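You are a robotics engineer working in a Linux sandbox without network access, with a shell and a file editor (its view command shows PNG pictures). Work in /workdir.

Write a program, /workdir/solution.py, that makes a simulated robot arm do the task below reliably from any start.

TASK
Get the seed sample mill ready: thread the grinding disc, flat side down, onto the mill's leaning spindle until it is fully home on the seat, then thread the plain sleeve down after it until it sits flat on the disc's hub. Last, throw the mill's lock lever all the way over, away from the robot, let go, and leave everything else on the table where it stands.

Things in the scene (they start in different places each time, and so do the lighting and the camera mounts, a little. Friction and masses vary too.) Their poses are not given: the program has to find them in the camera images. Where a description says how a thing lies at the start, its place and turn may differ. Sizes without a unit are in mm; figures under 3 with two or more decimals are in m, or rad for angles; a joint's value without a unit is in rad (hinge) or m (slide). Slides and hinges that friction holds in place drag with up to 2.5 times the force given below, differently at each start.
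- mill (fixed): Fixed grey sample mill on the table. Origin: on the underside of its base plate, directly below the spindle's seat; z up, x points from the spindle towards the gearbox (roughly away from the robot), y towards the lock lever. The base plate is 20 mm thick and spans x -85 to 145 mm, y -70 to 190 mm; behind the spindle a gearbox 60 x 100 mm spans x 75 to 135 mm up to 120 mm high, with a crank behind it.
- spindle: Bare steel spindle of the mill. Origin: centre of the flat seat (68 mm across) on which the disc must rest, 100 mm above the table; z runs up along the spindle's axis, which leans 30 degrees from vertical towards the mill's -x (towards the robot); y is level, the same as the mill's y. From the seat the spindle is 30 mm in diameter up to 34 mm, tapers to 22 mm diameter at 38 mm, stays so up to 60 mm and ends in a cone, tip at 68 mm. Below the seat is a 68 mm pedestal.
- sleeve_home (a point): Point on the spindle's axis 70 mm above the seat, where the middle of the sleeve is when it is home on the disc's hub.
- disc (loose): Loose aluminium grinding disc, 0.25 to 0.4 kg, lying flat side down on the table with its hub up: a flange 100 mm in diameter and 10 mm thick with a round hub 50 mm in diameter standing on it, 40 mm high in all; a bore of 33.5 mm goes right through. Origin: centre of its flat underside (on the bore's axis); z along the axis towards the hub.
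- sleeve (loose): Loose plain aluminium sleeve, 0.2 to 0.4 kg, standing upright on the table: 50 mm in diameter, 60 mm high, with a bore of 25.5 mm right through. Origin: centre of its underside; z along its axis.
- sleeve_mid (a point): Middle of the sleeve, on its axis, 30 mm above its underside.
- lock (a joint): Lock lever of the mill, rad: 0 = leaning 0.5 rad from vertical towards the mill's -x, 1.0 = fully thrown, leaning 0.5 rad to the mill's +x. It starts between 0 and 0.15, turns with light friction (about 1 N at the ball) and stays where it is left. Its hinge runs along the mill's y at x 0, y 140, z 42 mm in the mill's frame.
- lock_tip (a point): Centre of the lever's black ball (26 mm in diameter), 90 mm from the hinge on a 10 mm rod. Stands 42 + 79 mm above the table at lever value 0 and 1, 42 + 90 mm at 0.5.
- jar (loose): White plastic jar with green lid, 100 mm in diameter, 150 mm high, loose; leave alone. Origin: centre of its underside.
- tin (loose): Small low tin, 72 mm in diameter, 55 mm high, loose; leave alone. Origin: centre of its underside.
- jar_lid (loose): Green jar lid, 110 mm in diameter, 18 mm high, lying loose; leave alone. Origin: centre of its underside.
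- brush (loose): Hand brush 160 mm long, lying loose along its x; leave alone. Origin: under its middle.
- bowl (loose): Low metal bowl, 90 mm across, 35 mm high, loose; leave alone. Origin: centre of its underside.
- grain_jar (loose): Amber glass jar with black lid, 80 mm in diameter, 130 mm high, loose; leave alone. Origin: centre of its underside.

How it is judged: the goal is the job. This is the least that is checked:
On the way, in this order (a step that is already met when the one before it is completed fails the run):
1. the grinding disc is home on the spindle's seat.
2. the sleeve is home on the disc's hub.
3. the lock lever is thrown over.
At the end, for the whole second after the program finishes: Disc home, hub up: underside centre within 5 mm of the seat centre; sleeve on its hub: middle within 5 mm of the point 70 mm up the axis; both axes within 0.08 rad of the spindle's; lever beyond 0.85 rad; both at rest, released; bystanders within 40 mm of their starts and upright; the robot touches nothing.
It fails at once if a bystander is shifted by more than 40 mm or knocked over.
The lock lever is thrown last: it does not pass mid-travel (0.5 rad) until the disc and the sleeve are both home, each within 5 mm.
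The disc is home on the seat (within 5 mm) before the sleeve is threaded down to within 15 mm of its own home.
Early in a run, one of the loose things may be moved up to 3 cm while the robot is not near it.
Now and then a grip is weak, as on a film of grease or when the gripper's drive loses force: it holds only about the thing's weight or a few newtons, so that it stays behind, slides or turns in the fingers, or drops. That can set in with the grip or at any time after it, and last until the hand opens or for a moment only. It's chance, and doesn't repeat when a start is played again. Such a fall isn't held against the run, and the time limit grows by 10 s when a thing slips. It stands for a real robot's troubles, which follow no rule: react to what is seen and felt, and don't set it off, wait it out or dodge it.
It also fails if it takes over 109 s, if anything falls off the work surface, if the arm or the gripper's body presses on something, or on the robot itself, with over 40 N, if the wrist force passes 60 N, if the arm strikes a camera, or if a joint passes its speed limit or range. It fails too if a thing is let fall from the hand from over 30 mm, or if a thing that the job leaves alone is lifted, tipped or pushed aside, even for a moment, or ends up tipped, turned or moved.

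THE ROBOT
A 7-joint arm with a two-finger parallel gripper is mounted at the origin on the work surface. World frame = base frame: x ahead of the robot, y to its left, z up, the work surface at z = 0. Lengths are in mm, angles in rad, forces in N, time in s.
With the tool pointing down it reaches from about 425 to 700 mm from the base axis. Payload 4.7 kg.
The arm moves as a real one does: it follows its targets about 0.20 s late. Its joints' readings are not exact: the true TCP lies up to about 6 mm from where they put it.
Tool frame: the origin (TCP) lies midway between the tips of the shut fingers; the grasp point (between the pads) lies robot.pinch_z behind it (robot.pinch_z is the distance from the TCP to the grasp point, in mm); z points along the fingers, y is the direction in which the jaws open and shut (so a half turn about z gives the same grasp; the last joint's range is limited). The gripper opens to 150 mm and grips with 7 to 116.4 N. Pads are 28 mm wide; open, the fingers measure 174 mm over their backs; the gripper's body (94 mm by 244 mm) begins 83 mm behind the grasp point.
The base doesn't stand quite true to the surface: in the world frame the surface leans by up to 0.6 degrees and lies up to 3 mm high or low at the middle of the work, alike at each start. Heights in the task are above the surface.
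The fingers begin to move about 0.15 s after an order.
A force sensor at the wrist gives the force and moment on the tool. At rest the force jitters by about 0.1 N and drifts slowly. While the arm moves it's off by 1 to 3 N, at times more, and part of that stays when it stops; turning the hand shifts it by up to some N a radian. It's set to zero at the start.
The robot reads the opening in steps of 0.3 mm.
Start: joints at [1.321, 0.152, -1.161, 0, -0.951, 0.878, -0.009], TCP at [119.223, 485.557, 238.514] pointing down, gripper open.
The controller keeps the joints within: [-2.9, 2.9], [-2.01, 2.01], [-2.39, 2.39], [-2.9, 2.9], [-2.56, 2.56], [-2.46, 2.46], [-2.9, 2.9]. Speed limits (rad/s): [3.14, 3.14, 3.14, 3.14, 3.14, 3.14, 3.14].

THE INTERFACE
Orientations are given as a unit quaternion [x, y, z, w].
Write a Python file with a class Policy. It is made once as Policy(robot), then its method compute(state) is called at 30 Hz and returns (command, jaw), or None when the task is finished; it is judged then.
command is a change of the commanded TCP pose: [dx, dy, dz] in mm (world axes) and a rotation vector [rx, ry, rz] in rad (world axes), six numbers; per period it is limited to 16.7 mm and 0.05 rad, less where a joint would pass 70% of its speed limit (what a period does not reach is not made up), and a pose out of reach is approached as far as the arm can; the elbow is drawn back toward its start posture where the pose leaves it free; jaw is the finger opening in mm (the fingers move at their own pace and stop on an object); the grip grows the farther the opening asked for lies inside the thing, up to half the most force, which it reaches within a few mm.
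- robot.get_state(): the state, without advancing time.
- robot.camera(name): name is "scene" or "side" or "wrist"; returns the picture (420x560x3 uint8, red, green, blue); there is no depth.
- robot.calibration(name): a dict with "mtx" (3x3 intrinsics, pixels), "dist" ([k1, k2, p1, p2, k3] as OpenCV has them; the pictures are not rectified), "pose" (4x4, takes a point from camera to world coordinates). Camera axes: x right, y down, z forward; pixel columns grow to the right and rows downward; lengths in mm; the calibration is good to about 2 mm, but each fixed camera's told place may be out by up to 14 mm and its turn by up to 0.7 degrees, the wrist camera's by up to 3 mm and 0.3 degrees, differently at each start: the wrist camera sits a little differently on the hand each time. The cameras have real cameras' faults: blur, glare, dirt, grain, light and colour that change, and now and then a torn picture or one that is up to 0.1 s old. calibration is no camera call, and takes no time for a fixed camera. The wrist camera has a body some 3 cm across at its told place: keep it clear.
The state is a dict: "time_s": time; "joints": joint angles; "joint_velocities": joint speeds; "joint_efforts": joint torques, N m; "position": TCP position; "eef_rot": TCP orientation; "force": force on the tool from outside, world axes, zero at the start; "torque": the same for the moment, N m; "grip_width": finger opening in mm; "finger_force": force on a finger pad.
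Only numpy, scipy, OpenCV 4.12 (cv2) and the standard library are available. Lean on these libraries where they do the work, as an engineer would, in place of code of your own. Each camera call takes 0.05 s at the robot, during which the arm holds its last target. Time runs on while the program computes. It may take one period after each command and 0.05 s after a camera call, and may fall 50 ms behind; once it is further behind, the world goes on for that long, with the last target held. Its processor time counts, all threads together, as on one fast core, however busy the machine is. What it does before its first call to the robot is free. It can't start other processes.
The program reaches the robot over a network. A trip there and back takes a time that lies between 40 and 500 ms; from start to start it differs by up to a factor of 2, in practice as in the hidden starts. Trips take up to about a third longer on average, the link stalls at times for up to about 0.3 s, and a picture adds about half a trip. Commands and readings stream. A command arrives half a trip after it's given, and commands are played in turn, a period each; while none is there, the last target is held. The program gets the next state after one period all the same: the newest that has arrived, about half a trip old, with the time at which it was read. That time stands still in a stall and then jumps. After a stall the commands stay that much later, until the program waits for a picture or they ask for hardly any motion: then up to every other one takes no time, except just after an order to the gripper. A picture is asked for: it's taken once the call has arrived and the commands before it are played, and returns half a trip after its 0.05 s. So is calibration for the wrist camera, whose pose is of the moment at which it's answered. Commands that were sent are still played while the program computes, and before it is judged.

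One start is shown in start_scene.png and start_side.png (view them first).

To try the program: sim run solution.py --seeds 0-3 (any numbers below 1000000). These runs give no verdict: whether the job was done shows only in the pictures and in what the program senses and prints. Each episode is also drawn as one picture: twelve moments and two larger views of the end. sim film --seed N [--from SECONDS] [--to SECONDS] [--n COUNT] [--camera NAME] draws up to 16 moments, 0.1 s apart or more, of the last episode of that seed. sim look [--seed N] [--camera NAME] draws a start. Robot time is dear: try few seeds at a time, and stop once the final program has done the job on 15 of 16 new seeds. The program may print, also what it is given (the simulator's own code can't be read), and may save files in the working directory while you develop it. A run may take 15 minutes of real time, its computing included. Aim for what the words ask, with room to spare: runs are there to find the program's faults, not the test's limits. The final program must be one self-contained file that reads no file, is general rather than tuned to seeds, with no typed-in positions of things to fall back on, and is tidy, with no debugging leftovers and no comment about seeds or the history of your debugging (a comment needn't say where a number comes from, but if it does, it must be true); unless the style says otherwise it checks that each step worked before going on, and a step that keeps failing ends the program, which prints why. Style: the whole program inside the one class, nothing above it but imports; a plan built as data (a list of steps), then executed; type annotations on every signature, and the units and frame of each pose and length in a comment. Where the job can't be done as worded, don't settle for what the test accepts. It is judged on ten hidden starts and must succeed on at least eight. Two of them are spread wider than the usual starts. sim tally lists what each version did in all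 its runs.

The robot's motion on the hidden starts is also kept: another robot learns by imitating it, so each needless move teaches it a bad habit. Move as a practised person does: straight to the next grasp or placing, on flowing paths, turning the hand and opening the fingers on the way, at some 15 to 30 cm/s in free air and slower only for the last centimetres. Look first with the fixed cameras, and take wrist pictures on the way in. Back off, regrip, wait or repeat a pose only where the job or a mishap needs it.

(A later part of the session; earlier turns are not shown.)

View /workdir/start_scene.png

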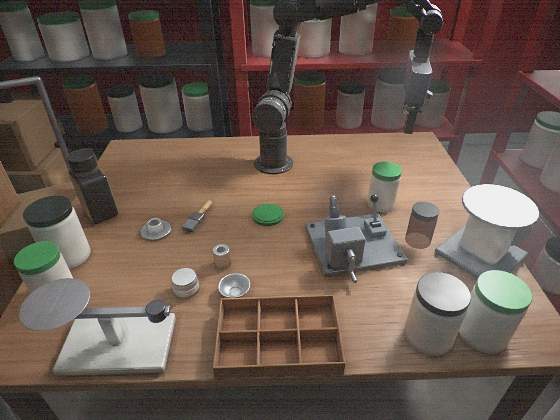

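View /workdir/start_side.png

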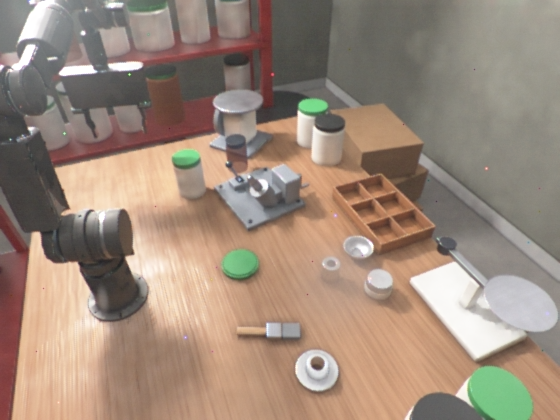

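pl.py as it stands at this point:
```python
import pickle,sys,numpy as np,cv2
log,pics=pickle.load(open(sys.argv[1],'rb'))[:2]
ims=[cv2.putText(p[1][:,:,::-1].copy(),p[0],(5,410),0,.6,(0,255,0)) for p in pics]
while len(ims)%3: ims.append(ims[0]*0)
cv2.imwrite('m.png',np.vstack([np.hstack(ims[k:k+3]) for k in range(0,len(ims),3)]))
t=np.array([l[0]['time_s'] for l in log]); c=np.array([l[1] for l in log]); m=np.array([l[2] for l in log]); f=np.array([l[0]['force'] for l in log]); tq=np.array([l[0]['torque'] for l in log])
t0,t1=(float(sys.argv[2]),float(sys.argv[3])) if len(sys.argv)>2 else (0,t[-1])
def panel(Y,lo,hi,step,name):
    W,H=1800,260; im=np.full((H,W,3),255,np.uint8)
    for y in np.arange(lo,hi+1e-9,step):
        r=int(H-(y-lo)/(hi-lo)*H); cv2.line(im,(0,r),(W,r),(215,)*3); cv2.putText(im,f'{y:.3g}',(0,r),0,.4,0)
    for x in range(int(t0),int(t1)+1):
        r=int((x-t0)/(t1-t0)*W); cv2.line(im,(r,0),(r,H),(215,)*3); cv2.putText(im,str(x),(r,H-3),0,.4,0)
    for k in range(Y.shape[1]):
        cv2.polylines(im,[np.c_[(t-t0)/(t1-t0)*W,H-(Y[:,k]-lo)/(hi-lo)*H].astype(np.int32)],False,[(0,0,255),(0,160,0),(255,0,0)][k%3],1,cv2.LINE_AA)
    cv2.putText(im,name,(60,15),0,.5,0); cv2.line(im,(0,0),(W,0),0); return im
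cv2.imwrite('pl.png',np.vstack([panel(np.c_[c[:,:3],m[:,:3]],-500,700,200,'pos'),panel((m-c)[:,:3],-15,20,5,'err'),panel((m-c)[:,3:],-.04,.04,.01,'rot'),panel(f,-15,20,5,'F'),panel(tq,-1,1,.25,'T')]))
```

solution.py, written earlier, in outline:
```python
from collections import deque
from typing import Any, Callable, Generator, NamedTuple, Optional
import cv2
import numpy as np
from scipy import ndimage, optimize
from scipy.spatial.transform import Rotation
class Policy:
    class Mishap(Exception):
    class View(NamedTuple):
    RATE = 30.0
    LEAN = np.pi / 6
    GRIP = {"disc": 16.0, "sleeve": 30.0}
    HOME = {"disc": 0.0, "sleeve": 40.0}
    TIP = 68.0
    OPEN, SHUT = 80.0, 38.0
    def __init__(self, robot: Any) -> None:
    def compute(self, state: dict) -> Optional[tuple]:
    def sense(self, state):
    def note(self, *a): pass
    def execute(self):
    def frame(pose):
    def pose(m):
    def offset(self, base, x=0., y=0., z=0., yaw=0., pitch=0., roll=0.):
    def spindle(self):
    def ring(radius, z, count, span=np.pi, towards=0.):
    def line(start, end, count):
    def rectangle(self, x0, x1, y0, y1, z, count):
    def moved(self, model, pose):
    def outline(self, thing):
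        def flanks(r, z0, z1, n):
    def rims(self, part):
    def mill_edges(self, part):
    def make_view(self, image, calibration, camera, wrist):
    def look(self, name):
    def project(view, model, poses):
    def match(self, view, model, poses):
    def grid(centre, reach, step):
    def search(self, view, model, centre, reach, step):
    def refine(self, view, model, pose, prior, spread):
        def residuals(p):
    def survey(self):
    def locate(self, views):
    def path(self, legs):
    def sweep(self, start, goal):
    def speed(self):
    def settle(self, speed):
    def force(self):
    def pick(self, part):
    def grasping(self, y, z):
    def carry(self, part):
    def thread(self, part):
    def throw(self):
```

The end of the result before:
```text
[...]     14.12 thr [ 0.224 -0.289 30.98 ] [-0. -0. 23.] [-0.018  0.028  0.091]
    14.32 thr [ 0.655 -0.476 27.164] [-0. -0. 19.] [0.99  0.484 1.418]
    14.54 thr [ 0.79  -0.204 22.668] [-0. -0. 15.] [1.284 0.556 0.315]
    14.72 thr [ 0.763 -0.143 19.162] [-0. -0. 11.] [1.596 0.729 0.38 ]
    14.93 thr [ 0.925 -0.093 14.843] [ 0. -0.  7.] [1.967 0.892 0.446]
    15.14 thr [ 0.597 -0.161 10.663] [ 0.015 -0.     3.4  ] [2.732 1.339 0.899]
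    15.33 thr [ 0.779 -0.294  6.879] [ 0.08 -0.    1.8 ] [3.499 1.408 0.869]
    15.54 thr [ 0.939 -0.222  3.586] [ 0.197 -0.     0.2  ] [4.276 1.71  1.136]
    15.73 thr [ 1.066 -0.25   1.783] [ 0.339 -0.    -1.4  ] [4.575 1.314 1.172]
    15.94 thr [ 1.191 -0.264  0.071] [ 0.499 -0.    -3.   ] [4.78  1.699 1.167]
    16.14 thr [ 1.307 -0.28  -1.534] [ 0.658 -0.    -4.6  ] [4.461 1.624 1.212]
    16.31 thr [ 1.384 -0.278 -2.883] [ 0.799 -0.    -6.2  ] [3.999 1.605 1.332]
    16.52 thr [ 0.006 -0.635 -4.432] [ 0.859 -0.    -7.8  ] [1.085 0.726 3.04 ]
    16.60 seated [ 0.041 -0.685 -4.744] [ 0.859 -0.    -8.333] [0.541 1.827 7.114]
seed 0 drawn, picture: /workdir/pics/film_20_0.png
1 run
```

```bash
cd /workdir; sim film --seed 0 --from 15.8 --to 17.2 --n 6 --camera side; cat > ov.py <<'E'
import pickle,sys,numpy as np,cv2
from solution import Policy
np.set_printoptions(precision=3,suppress=True,linewidth=220)
def draw(P,pic,items,k=2):
    im=cv2.undistort(pic[1],pic[2]['mtx'],pic[2]['dist'])[:,:,::-1]
    im=cv2.resize(im,None,fx=k,fy=k,interpolation=cv2.INTER_CUBIC)
    v=P.make_view(*pic[1:5])
    for m,p in items:
        u,w=P.project(v,m,p)[:2]
        for a,b in zip(u[0],w[0]): cv2.circle(im,(int(((a+.5)*k-.5)*16),int(((b+.5)*k-.5)*16)),16,(0,0,255),-1,cv2.LINE_AA,4)
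    return im
E
python3 -c "
from ov import *
P=Policy(None);log,pics=pickle.load(open('data/r0.pkl','rb'))
a=draw(P,pics[2],[(P.rims('disc'),np.array([ 459.672,-118.751,-8.277,1.506,-0.005,0.012]))],3)[:1000,500:1400]
b=draw(P,pics[3],[(P.mill_edges('disc'),np.array([541.531,126.541,-1.965,-0.063,0.05,0.015])),(P.rims('disc'),P.offset(pics[3][5],-0.59,-1.14,-11.19))],3)[:1000,300:1300]
cv2.imwrite('m.png',np.hstack([a,b]))
for l in log[-20:]: print(l[0]['time_s'],l[2],l[0]['force'],l[0]['grip_width'],l[3])
"
```

View /workdir/m.png

View /workdir/pics/film_20_0.png

```text
picture: /workdir/pics/part_0_0.png
15.4 [535.82  123.756 116.615   1.509  -0.015  -0.474] [-1.337  4.941 -0.262] 48.50899999999999 38.0
15.4333 [536.061 123.765 116.098   1.508  -0.016  -0.474] [-1.344  5.18  -0.466] 48.50899999999999 38.0
15.5083 [536.499 123.805 115.151   1.509  -0.016  -0.474] [-1.586  5.145 -0.374] 48.50899999999999 38.0
15.5417 [536.681 123.821 114.808   1.509  -0.016  -0.474] [-1.627  5.156 -0.297] 48.50899999999999 38.0
15.5667 [536.81  123.839 114.566   1.509  -0.016  -0.474] [-1.389  5.209 -0.31 ] 48.50899999999999 38.0
15.6 [536.963 123.852 114.268   1.509  -0.016  -0.474] [-1.415  4.907 -0.145] 48.50899999999999 38.0
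15.625 [537.084 123.868 114.065   1.509  -0.016  -0.474] [-1.091  5.533 -0.293] 48.50899999999999 38.0
15.6583 [537.229 123.878 113.8     1.509  -0.016  -0.474] [-1.123  5.255 -0.61 ] 48.50899999999999 38.0
15.7 [537.394 123.9   113.46    1.509  -0.016  -0.474] [-1.507  5.429 -0.157] 48.50899999999999 38.0
15.7333 [537.536 123.917 113.218   1.509  -0.016  -0.474] [-1.231  5.532 -0.142] 48.50899999999999 38.0
15.7583 [537.633 123.933 113.03    1.509  -0.016  -0.474] [-1.072  5.461 -0.193] 48.50899999999999 38.0
15.7917 [537.764 123.944 112.778   1.509  -0.016  -0.474] [-1.204  5.564 -0.4  ] 48.50899999999999 38.0
15.8333 [537.919 123.953 112.477   1.509  -0.016  -0.474] [-1.458  5.6   -0.17 ] 48.50899999999999 38.0
15.875 [538.083 123.983 112.178   1.509  -0.016  -0.474] [-1.54   5.369 -0.11 ] 48.50899999999999 38.0
15.9083 [538.216 123.99  111.952   1.509  -0.016  -0.474] [-1.584  5.761 -0.398] 48.50899999999999 38.0
15.9417 [538.336 124.014 111.703   1.509  -0.016  -0.474] [-1.558  5.658 -0.334] 48.50899999999999 38.0
15.975 [538.473 124.031 111.475   1.509  -0.016  -0.474] [-1.674  5.723 -0.278] 48.50899999999999 38.0
16.0083 [538.584 124.033 111.228   1.509  -0.016  -0.474] [-1.655  5.526 -0.051] 48.50899999999999 38.0
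16.0417 [538.711 124.054 110.985   1.509  -0.016  -0.474] [-1.428  5.11  -0.173] 48.50899999999999 38.0
16.075 [538.831 124.057 110.743   1.509  -0.016  -0.474] [-1.532  5.336 -0.054] 48.50899999999999 38.0
```

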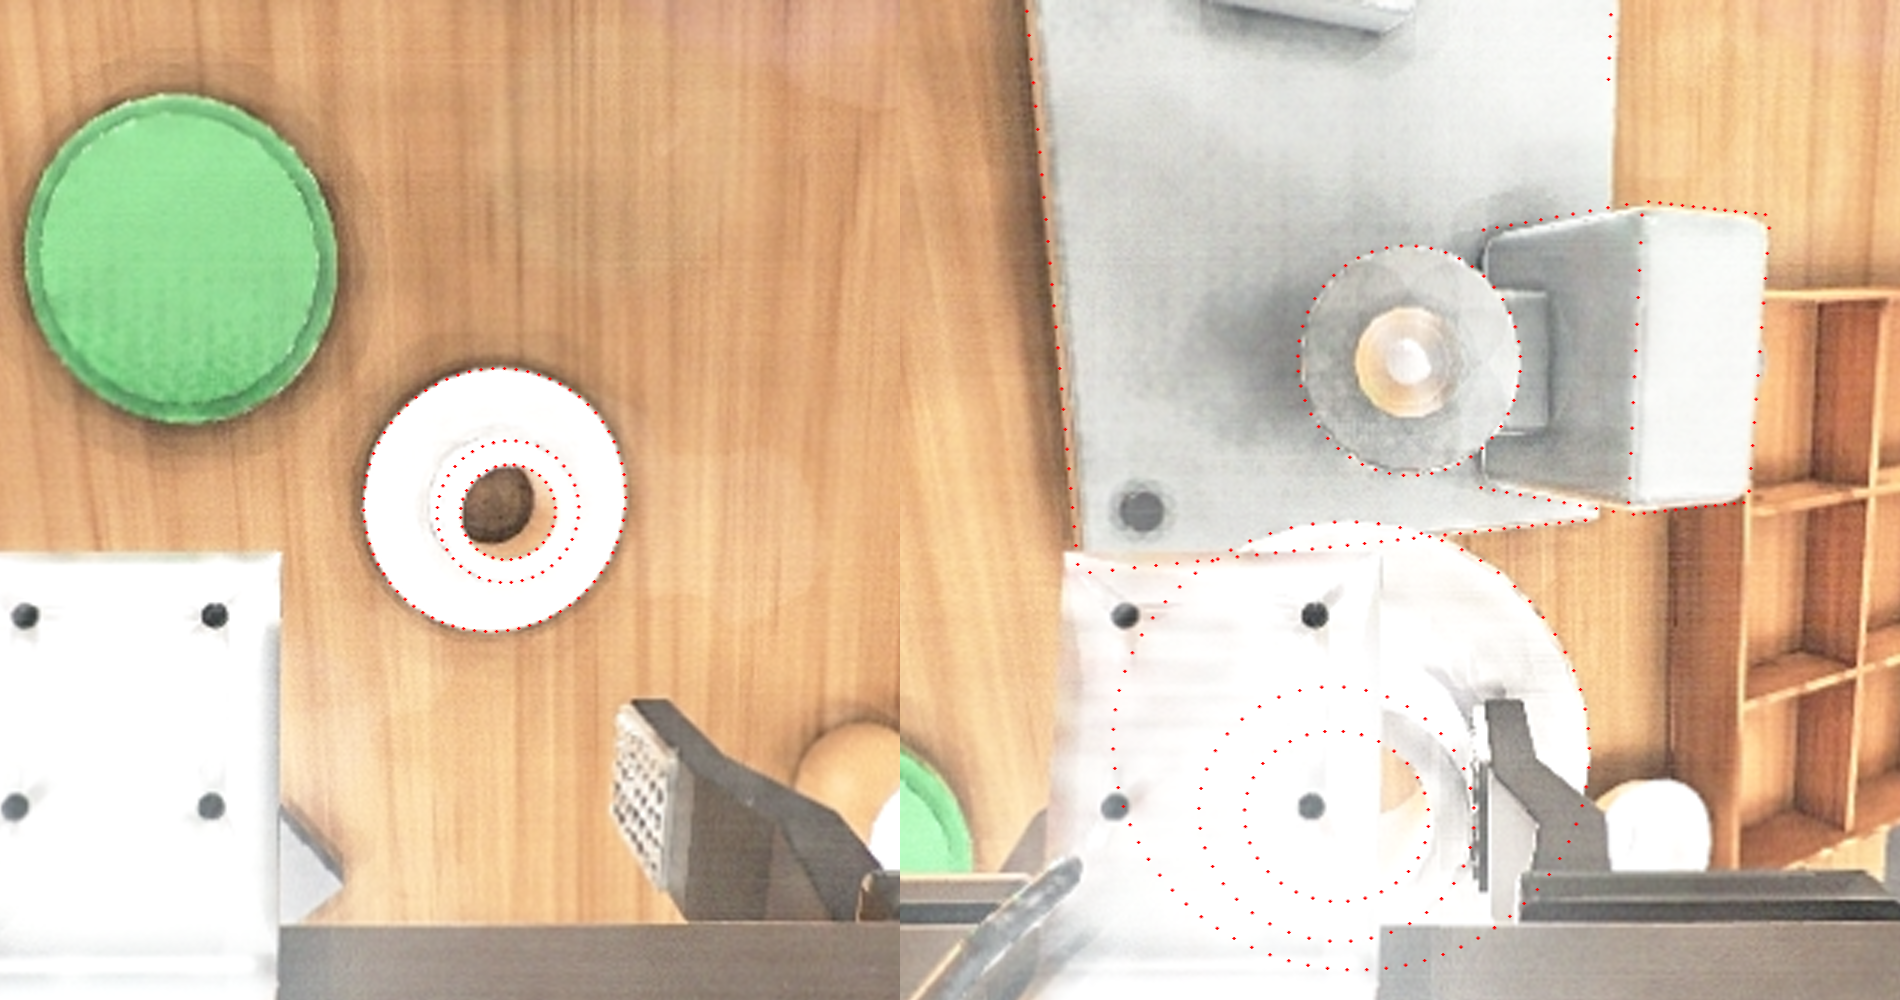

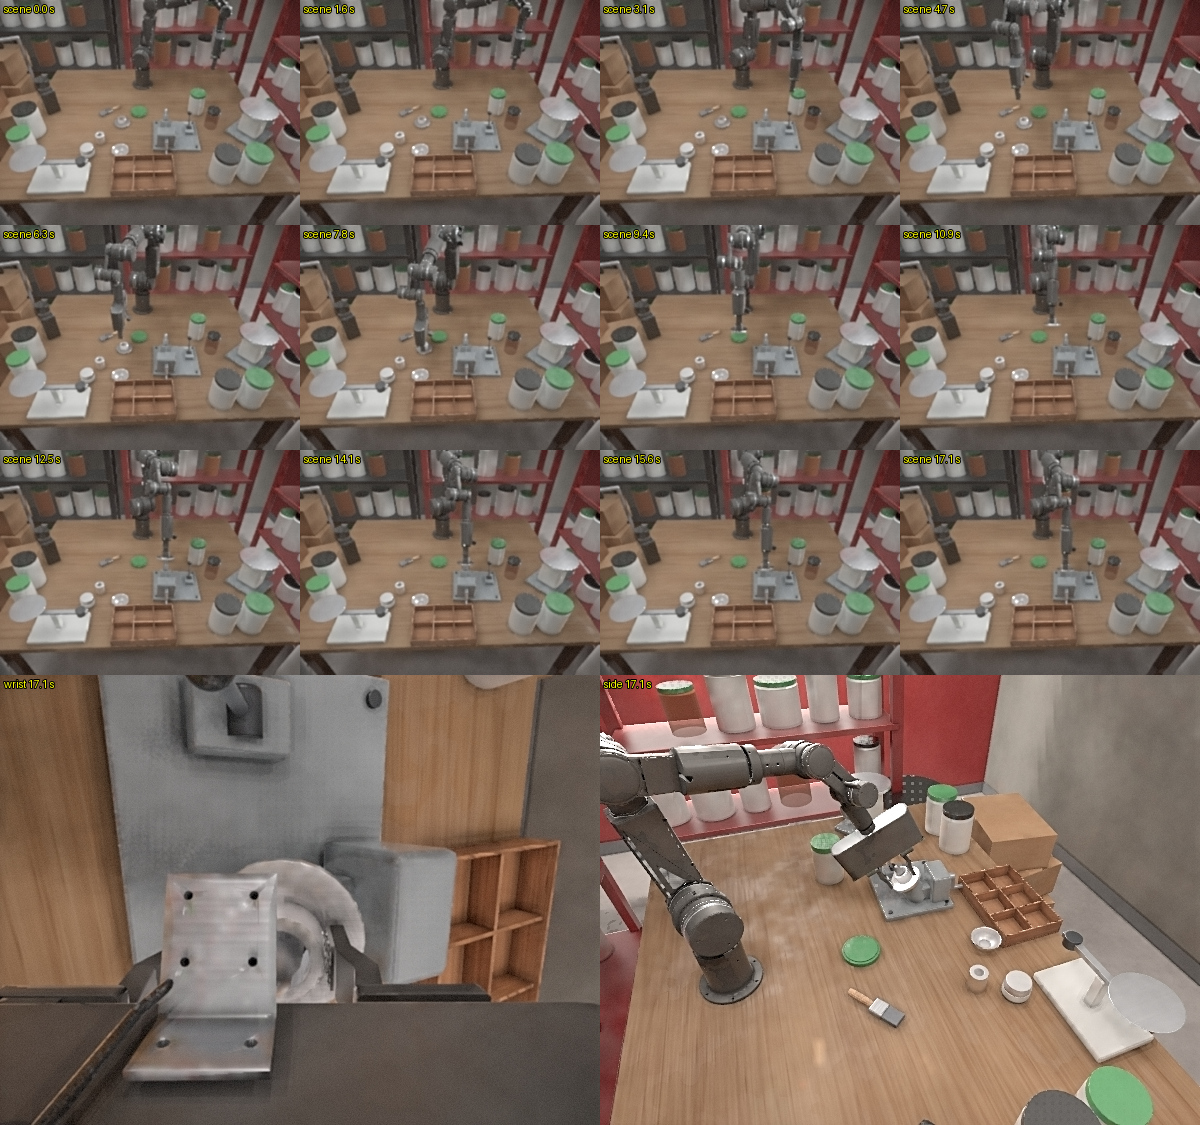

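View /workdir/pics/part_0_0.png

```bash
cd /workdir; python3 pl.py data/r0.pkl 2>&1 | tail -1; python3 -c "
from ov import *
P=Policy(None);log,pics=pickle.load(open('data/r0.pkl','rb'))
for l in log:
  if 4.4<l[0]['time_s']<8.6 or 9.6<l[0]['time_s']<11.3: print(l[0]['time_s'],l[1][:3],l[2],l[0]['force'],round(l[0]['grip_width'],1),l[3])
" | awk 'NR%2==0'
```

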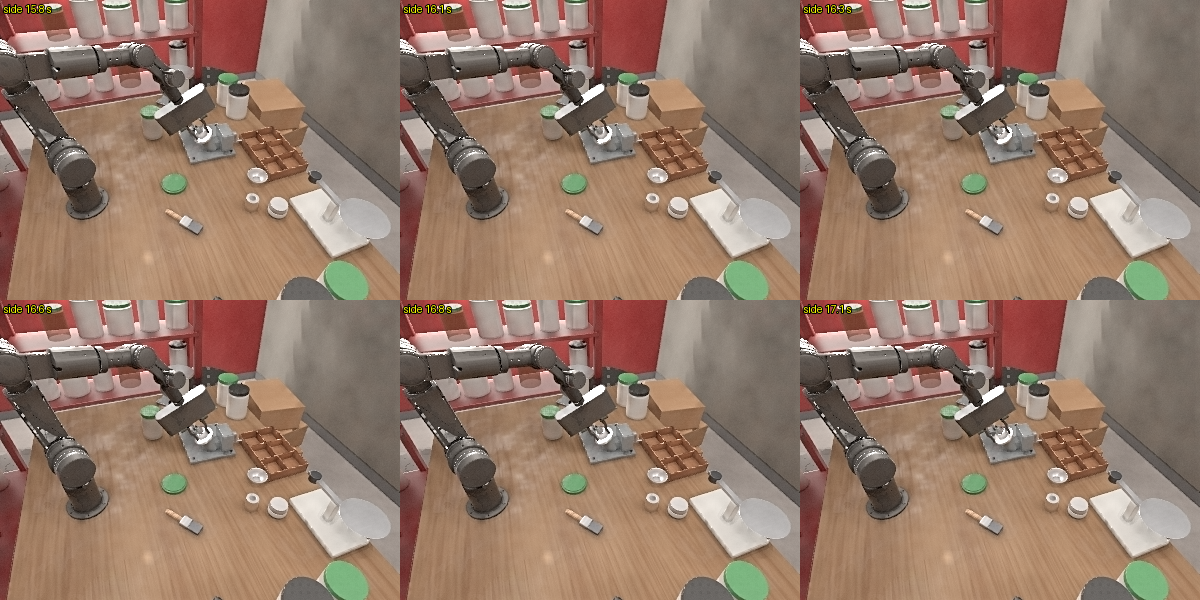

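```text
4.45 [ 374.639 -152.699  180.026] [412.151 -68.837 195.861   1.486  -0.013  -0.006] [0.949 1.194 2.207] 149.9 150.0
4.5417 [ 374.503 -153.05   180.   ] [403.841 -92.608 194.201   1.492  -0.013  -0.006] [0.854 1.147 2.397] 149.9 150.0
4.6083 [ 374.503 -153.05   180.   ] [ 397.677 -108.991  193.028    1.495   -0.013   -0.005] [0.459 0.513 3.06 ] 149.9 150.0
4.6833 [ 374.503 -153.05   180.   ] [ 390.973 -126.224  191.854    1.494   -0.014   -0.005] [-0.377 -1.395  3.507] 149.9 150.0
4.75 [ 374.503 -153.05   180.   ] [ 385.137 -140.779  191.012    1.488   -0.012   -0.004] [-0.623 -1.713  4.044] 149.9 150.0
4.8083 [ 374.503 -153.05   180.   ] [ 381.237 -149.179  190.571    1.485   -0.007   -0.002] [-0.732 -1.827  3.197] 149.9 150.0
4.8833 [ 374.503 -153.05   180.   ] [ 379.384 -151.572  190.087    1.488   -0.011   -0.002] [-0.218 -1.014  3.283] 149.9 150.0
5.2583 [ 379.76  -147.536  189.019] [ 379.675 -147.637  189.236    1.504   -0.021   -0.003] [0.196 0.325 3.122] 149.9 80.0
5.3083 [ 380.882 -147.132  187.512] [ 379.731 -147.745  189.204    1.504   -0.02    -0.004] [0.235 0.467 2.805] 149.9 80.0
5.4 [ 383.923 -146.037  183.429] [ 379.709 -148.144  189.164    1.503   -0.02    -0.004] [-0.006  0.738  2.74 ] 149.9 80.0
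5.4583 [ 389.312 -144.095  176.193] [ 379.671 -148.405  189.147    1.503   -0.02    -0.004] [0.009 0.259 3.061] 149.9 80.0
5.525 [ 396.62  -141.463  166.381] [ 379.66  -148.641  189.115    1.502   -0.02    -0.004] [0.134 0.215 3.077] 149.9 80.0
5.5917 [ 404.877 -138.489  155.295] [ 379.758 -148.68   188.943    1.502   -0.02    -0.005] [-0.156  0.773  3.177] 145.3 80.0
5.6667 [ 413.307 -135.452  143.976] [ 379.979 -148.758  188.22     1.501   -0.02    -0.005] [ 0.114 -0.02   3.745] 131.4 80.0
5.7333 [ 421.737 -132.416  132.657] [ 380.692 -148.076  185.685    1.497   -0.021   -0.003] [-1.276  0.503  5.393] 117.1 80.0
5.7833 [ 430.167 -129.379  121.339] [ 384.212 -147.955  181.371    1.495   -0.02    -0.004] [ 0.375 -0.9    4.004] 106.2 80.0
5.8583 [ 438.567 -126.353  110.028] [ 389.888 -146.982  173.716    1.493   -0.019   -0.004] [-1.241 -1.491  3.692] 90.0 80.0
5.9333 [ 446.477 -123.504   98.853] [ 397.648 -144.123  164.304    1.495   -0.017   -0.005] [0.973 0.902 4.435] 82.1 80.0
6.0 [ 452.927 -121.18    88.078] [ 405.079 -141.265  154.298    1.497   -0.014   -0.004] [0.86  0.941 4.044] 80.5 80.0
6.0667 [ 457.142 -119.662   77.919] [ 413.091 -138.096  143.629    1.498   -0.012   -0.003] [0.126 1.193 3.704] 80.2 80.0
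6.125 [ 459.122 -118.949   68.374] [ 420.184 -135.279  134.064    1.499   -0.011   -0.002] [-0.091  0.915  3.323] 79.9 80.0
6.1917 [ 459.642 -118.761   59.231] [ 428.38  -132.154  122.965    1.5     -0.009   -0.002] [-0.047 -0.056  3.267] 79.9 80.0
6.2667 [ 459.672 -118.751   50.241] [ 437.402 -128.649  110.427    1.501   -0.006   -0.001] [-0.442 -0.217  2.98 ] 79.9 80.0
6.325 [ 459.672 -118.751   41.549] [ 443.602 -125.735  101.022    1.503   -0.005   -0.001] [-0.259 -0.194  3.831] 79.9 80.0
6.3583 [ 459.672 -118.751   33.724] [ 446.825 -124.009   95.871    1.504   -0.004   -0.001] [0.442 0.239 2.913] 79.9 80.0
6.4333 [ 459.672 -118.751   27.224] [ 453.032 -119.969   84.544    1.509   -0.002   -0.001] [0.177 0.287 2.483] 79.9 80.0
6.5333 [ 459.672 -118.751   22.049] [ 457.495 -117.777   70.169    1.511   -0.001   -0.001] [-0.333 -0.126  3.272] 79.9 80.0
6.5833 [ 459.672 -118.751   17.755] [ 458.23  -118.914   63.188    1.508    0.      -0.001] [-0.177 -0.411  2.824] 79.9 80.0
6.6583 [ 459.672 -118.751   13.984] [ 458.993 -119.231   53.05     1.507    0.001   -0.001] [1.31  0.648 2.886] 79.9 80.0
6.725 [ 459.672 -118.751   10.923] [ 459.362 -119.198   44.567    1.506    0.001   -0.001] [0.76  0.35  3.167] 79.9 80.0
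6.8 [ 459.672 -118.751    8.923] [ 459.526 -119.127   36.035    1.506    0.001   -0.001] [-0.011  0.325  2.519] 79.9 80.0
6.8667 [ 459.672 -118.751    7.984] [ 459.643 -119.073   29.595    1.506    0.001   -0.001] [0.236 0.635 3.331] 79.9 80.0
6.9333 [ 459.672 -118.751    7.737] [ 459.794 -119.05    24.144    1.506    0.001   -0.001] [0.195 0.667 3.209] 79.9 80.0
6.9833 [ 459.672 -118.751    7.723] [ 459.911 -119.041   20.597    1.506    0.001   -0.001] [0.27  0.638 3.032] 79.9 80.0
7.0667 [ 459.672 -118.751    7.723] [ 459.886 -119.281   15.598    1.505    0.001   -0.001] [0.122 0.904 3.03 ] 79.9 80.0
7.1333 [ 459.672 -118.751    7.723] [ 459.645 -120.005   12.571    1.505    0.002   -0.001] [-0.217  0.519  3.042] 79.9 80.0
7.175 [ 459.672 -118.751    7.723] [ 459.584 -120.204   11.159    1.504    0.002   -0.001] [-0.052  0.849  2.764] 79.9 80.0
7.2667 [ 459.672 -118.751    7.723] [ 459.582 -120.545    9.222    1.503    0.002   -0.001] [-0.113  0.742  2.636] 79.9 38.0
7.325 [ 459.672 -118.751    7.723] [ 459.626 -120.709    8.608    1.503    0.002   -0.002] [0.492 0.605 2.951] 79.9 38.0
7.375 [ 459.672 -118.751    7.723] [ 459.645 -120.811    8.292    1.503    0.002   -0.002] [0.594 0.535 2.88 ] 79.9 38.0
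7.4583 [ 459.672 -118.751    7.723] [ 459.633 -120.91     7.987    1.503    0.002   -0.002] [0.107 0.583 3.076] 79.9 38.0
7.5083 [ 459.672 -118.751    7.723] [ 459.622 -120.946    7.884    1.503    0.002   -0.002] [0.162 0.678 2.877] 79.9 38.0
7.5917 [ 459.672 -118.751    7.723] [ 459.504 -120.944    7.812    1.503    0.002   -0.002] [-0.141  0.6    3.64 ] 77.5 38.0
7.6583 [ 459.672 -118.751    7.723] [ 459.052 -120.886    7.647    1.503    0.002   -0.001] [-1.522  0.782  4.431] 66.4 38.0
7.725 [ 459.672 -118.751    7.723] [ 459.24  -120.917    7.595    1.507    0.002   -0.001] [-0.497  0.619  3.102] 52.6 38.0
7.7833 [ 459.672 -118.751    7.811] [ 459.396 -120.959    7.623    1.506    0.002   -0.001] [0.064 0.772 2.892] 49.6 38.0
7.8667 [ 459.672 -118.751    8.382] [ 459.388 -120.998    7.605    1.505    0.002   -0.001] [-0.329  0.408  3.765] 49.6 38.0
7.9333 [ 459.672 -118.751    9.928] [ 459.412 -121.01     7.632    1.505    0.002   -0.001] [-0.285  0.849  5.735] 49.6 38.0
8.0 [ 459.672 -118.751   12.694] [ 459.881 -121.162    7.744    1.499    0.002   -0.003] [0.863 3.035 4.652] 48.5 38.0
8.0417 [ 459.672 -118.751   16.874] [ 459.858 -121.258    7.747    1.5      0.002   -0.003] [-0.308  0.358  3.793] 48.5 38.0
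8.125 [ 459.672 -118.751   22.841] [ 459.868 -121.186    7.74     1.502    0.002   -0.002] [-0.11   0.534  4.327] 48.5 38.0
8.1917 [ 459.672 -118.751   30.893] [ 459.864 -121.187    7.73     1.502    0.002   -0.002] [0.038 0.558 4.557] 48.5 38.0
8.25 [ 459.672 -118.751   40.942] [ 459.868 -121.186    7.732    1.502    0.002   -0.002] [-0.013  0.373  4.517] 48.5 38.0
8.3333 [ 459.672 -118.751   52.295] [ 459.846 -121.156    7.758    1.502    0.002   -0.002] [1.204 0.002 2.892] 48.5 38.0
8.3917 [ 459.693 -118.461   64.034] [ 459.679 -121.057    8.069    1.502    0.002   -0.003] [ 0.903  0.423 -0.75 ] 48.5 38.0
8.4667 [ 459.827 -116.582   75.509] [ 456.196 -120.062   11.655    1.502    0.       0.005] [-0.452  0.358 -3.134] 48.5 38.0
8.525 [ 460.193 -111.491   86.399] [ 452.709 -119.138   17.979    1.502   -0.001    0.015] [-3.787  2.321 -0.434] 48.5 38.0
8.575 [ 460.84  -102.467   96.571] [ 453.486 -119.334   24.52     1.502   -0.001    0.013] [-0.817  0.734 -3.093] 48.5 38.0
9.6583 [471.825  50.626 198.646] [468.73   26.301 189.302   1.5     0.002  -0.453] [0.332 1.365 0.292] 48.5 38.0
9.7333 [471.825  50.626 198.646] [468.463  35.42  194.888   1.5     0.     -0.48 ] [-0.118  1.698 -0.381] 48.5 38.0
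9.8 [471.825  50.626 198.646] [468.122  40.803 198.114   1.5    -0.001  -0.496] [-0.244  1.881 -0.295] 48.5 38.0
9.8333 [471.825  50.626 198.646] [468.115  42.67  199.244   1.5    -0.001  -0.501] [-0.812  1.635 -0.312] 48.5 38.0
9.925 [471.825  50.626 198.646] [469.822  45.76  200.996   1.5    -0.002  -0.515] [ 0.649  1.149 -0.524] 48.5 38.0
10.0 [471.825  50.626 198.646] [470.327  46.901 200.472   1.5    -0.001  -0.519] [ 0.256  0.924 -0.897] 48.5 38.0
10.0417 [471.825  50.626 198.646] [470.319  47.233 199.868   1.5    -0.001  -0.52 ] [-0.117  0.903 -1.056] 48.5 38.0
10.5333 [471.432  48.729 198.424] [471.451  48.587 198.424   1.502  -0.     -0.524] [ 0.321  0.627 -0.858] 48.5 38.0
10.5833 [471.894  50.171 198.345] [471.494  48.607 198.435   1.502  -0.     -0.525] [ 0.242  0.537 -0.855] 48.5 38.0
10.6583 [473.147  54.077 198.13 ] [471.532  48.643 198.438   1.502  -0.     -0.525] [ 0.468  0.407 -0.774] 48.5 38.0
10.7333 [475.369  61.001 197.75 ] [471.569  48.652 198.458   1.502  -0.     -0.525] [ 0.173  0.509 -1.058] 48.5 38.0
10.8083 [478.38   70.389 197.234] [471.611  48.713 198.487   1.502  -0.     -0.525] [ 0.119  0.322 -0.716] 48.5 38.0
10.8667 [481.783  80.997 196.651] [471.72   49.012 198.584   1.502  -0.001  -0.525] [ 0.05   0.053 -0.862] 48.5 38.0
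10.9167 [485.257  91.828 196.056] [471.918  49.757 198.799   1.502  -0.001  -0.526] [ 0.203 -0.063 -0.739] 48.5 38.0
11.0083 [488.698 102.435 195.401] [472.954  52.693 196.894   1.501  -0.002  -0.524] [ 0.614 -0.176 -0.083] 48.5 38.0
11.0667 [491.952 111.814 194.411] [472.791  55.443 193.965   1.498  -0.002  -0.516] [-0.635 -0.059 -2.842] 48.5 38.0
11.1333 [494.831 118.716 192.746] [475.177  59.962 193.473   1.494  -0.002  -0.51 ] [-1.107 -0.71  -1.597] 48.5 38.0
11.2083 [497.249 122.581 190.256] [480.016  69.793 194.738   1.495  -0.005  -0.507] [-0.389  1.699 -0.798] 48.5 38.0
11.275 [499.292 123.968 187.091] [483.541  80.585 194.617   1.498  -0.008  -0.502] [-0.243  0.701  0.02 ] 48.5 38.0
```

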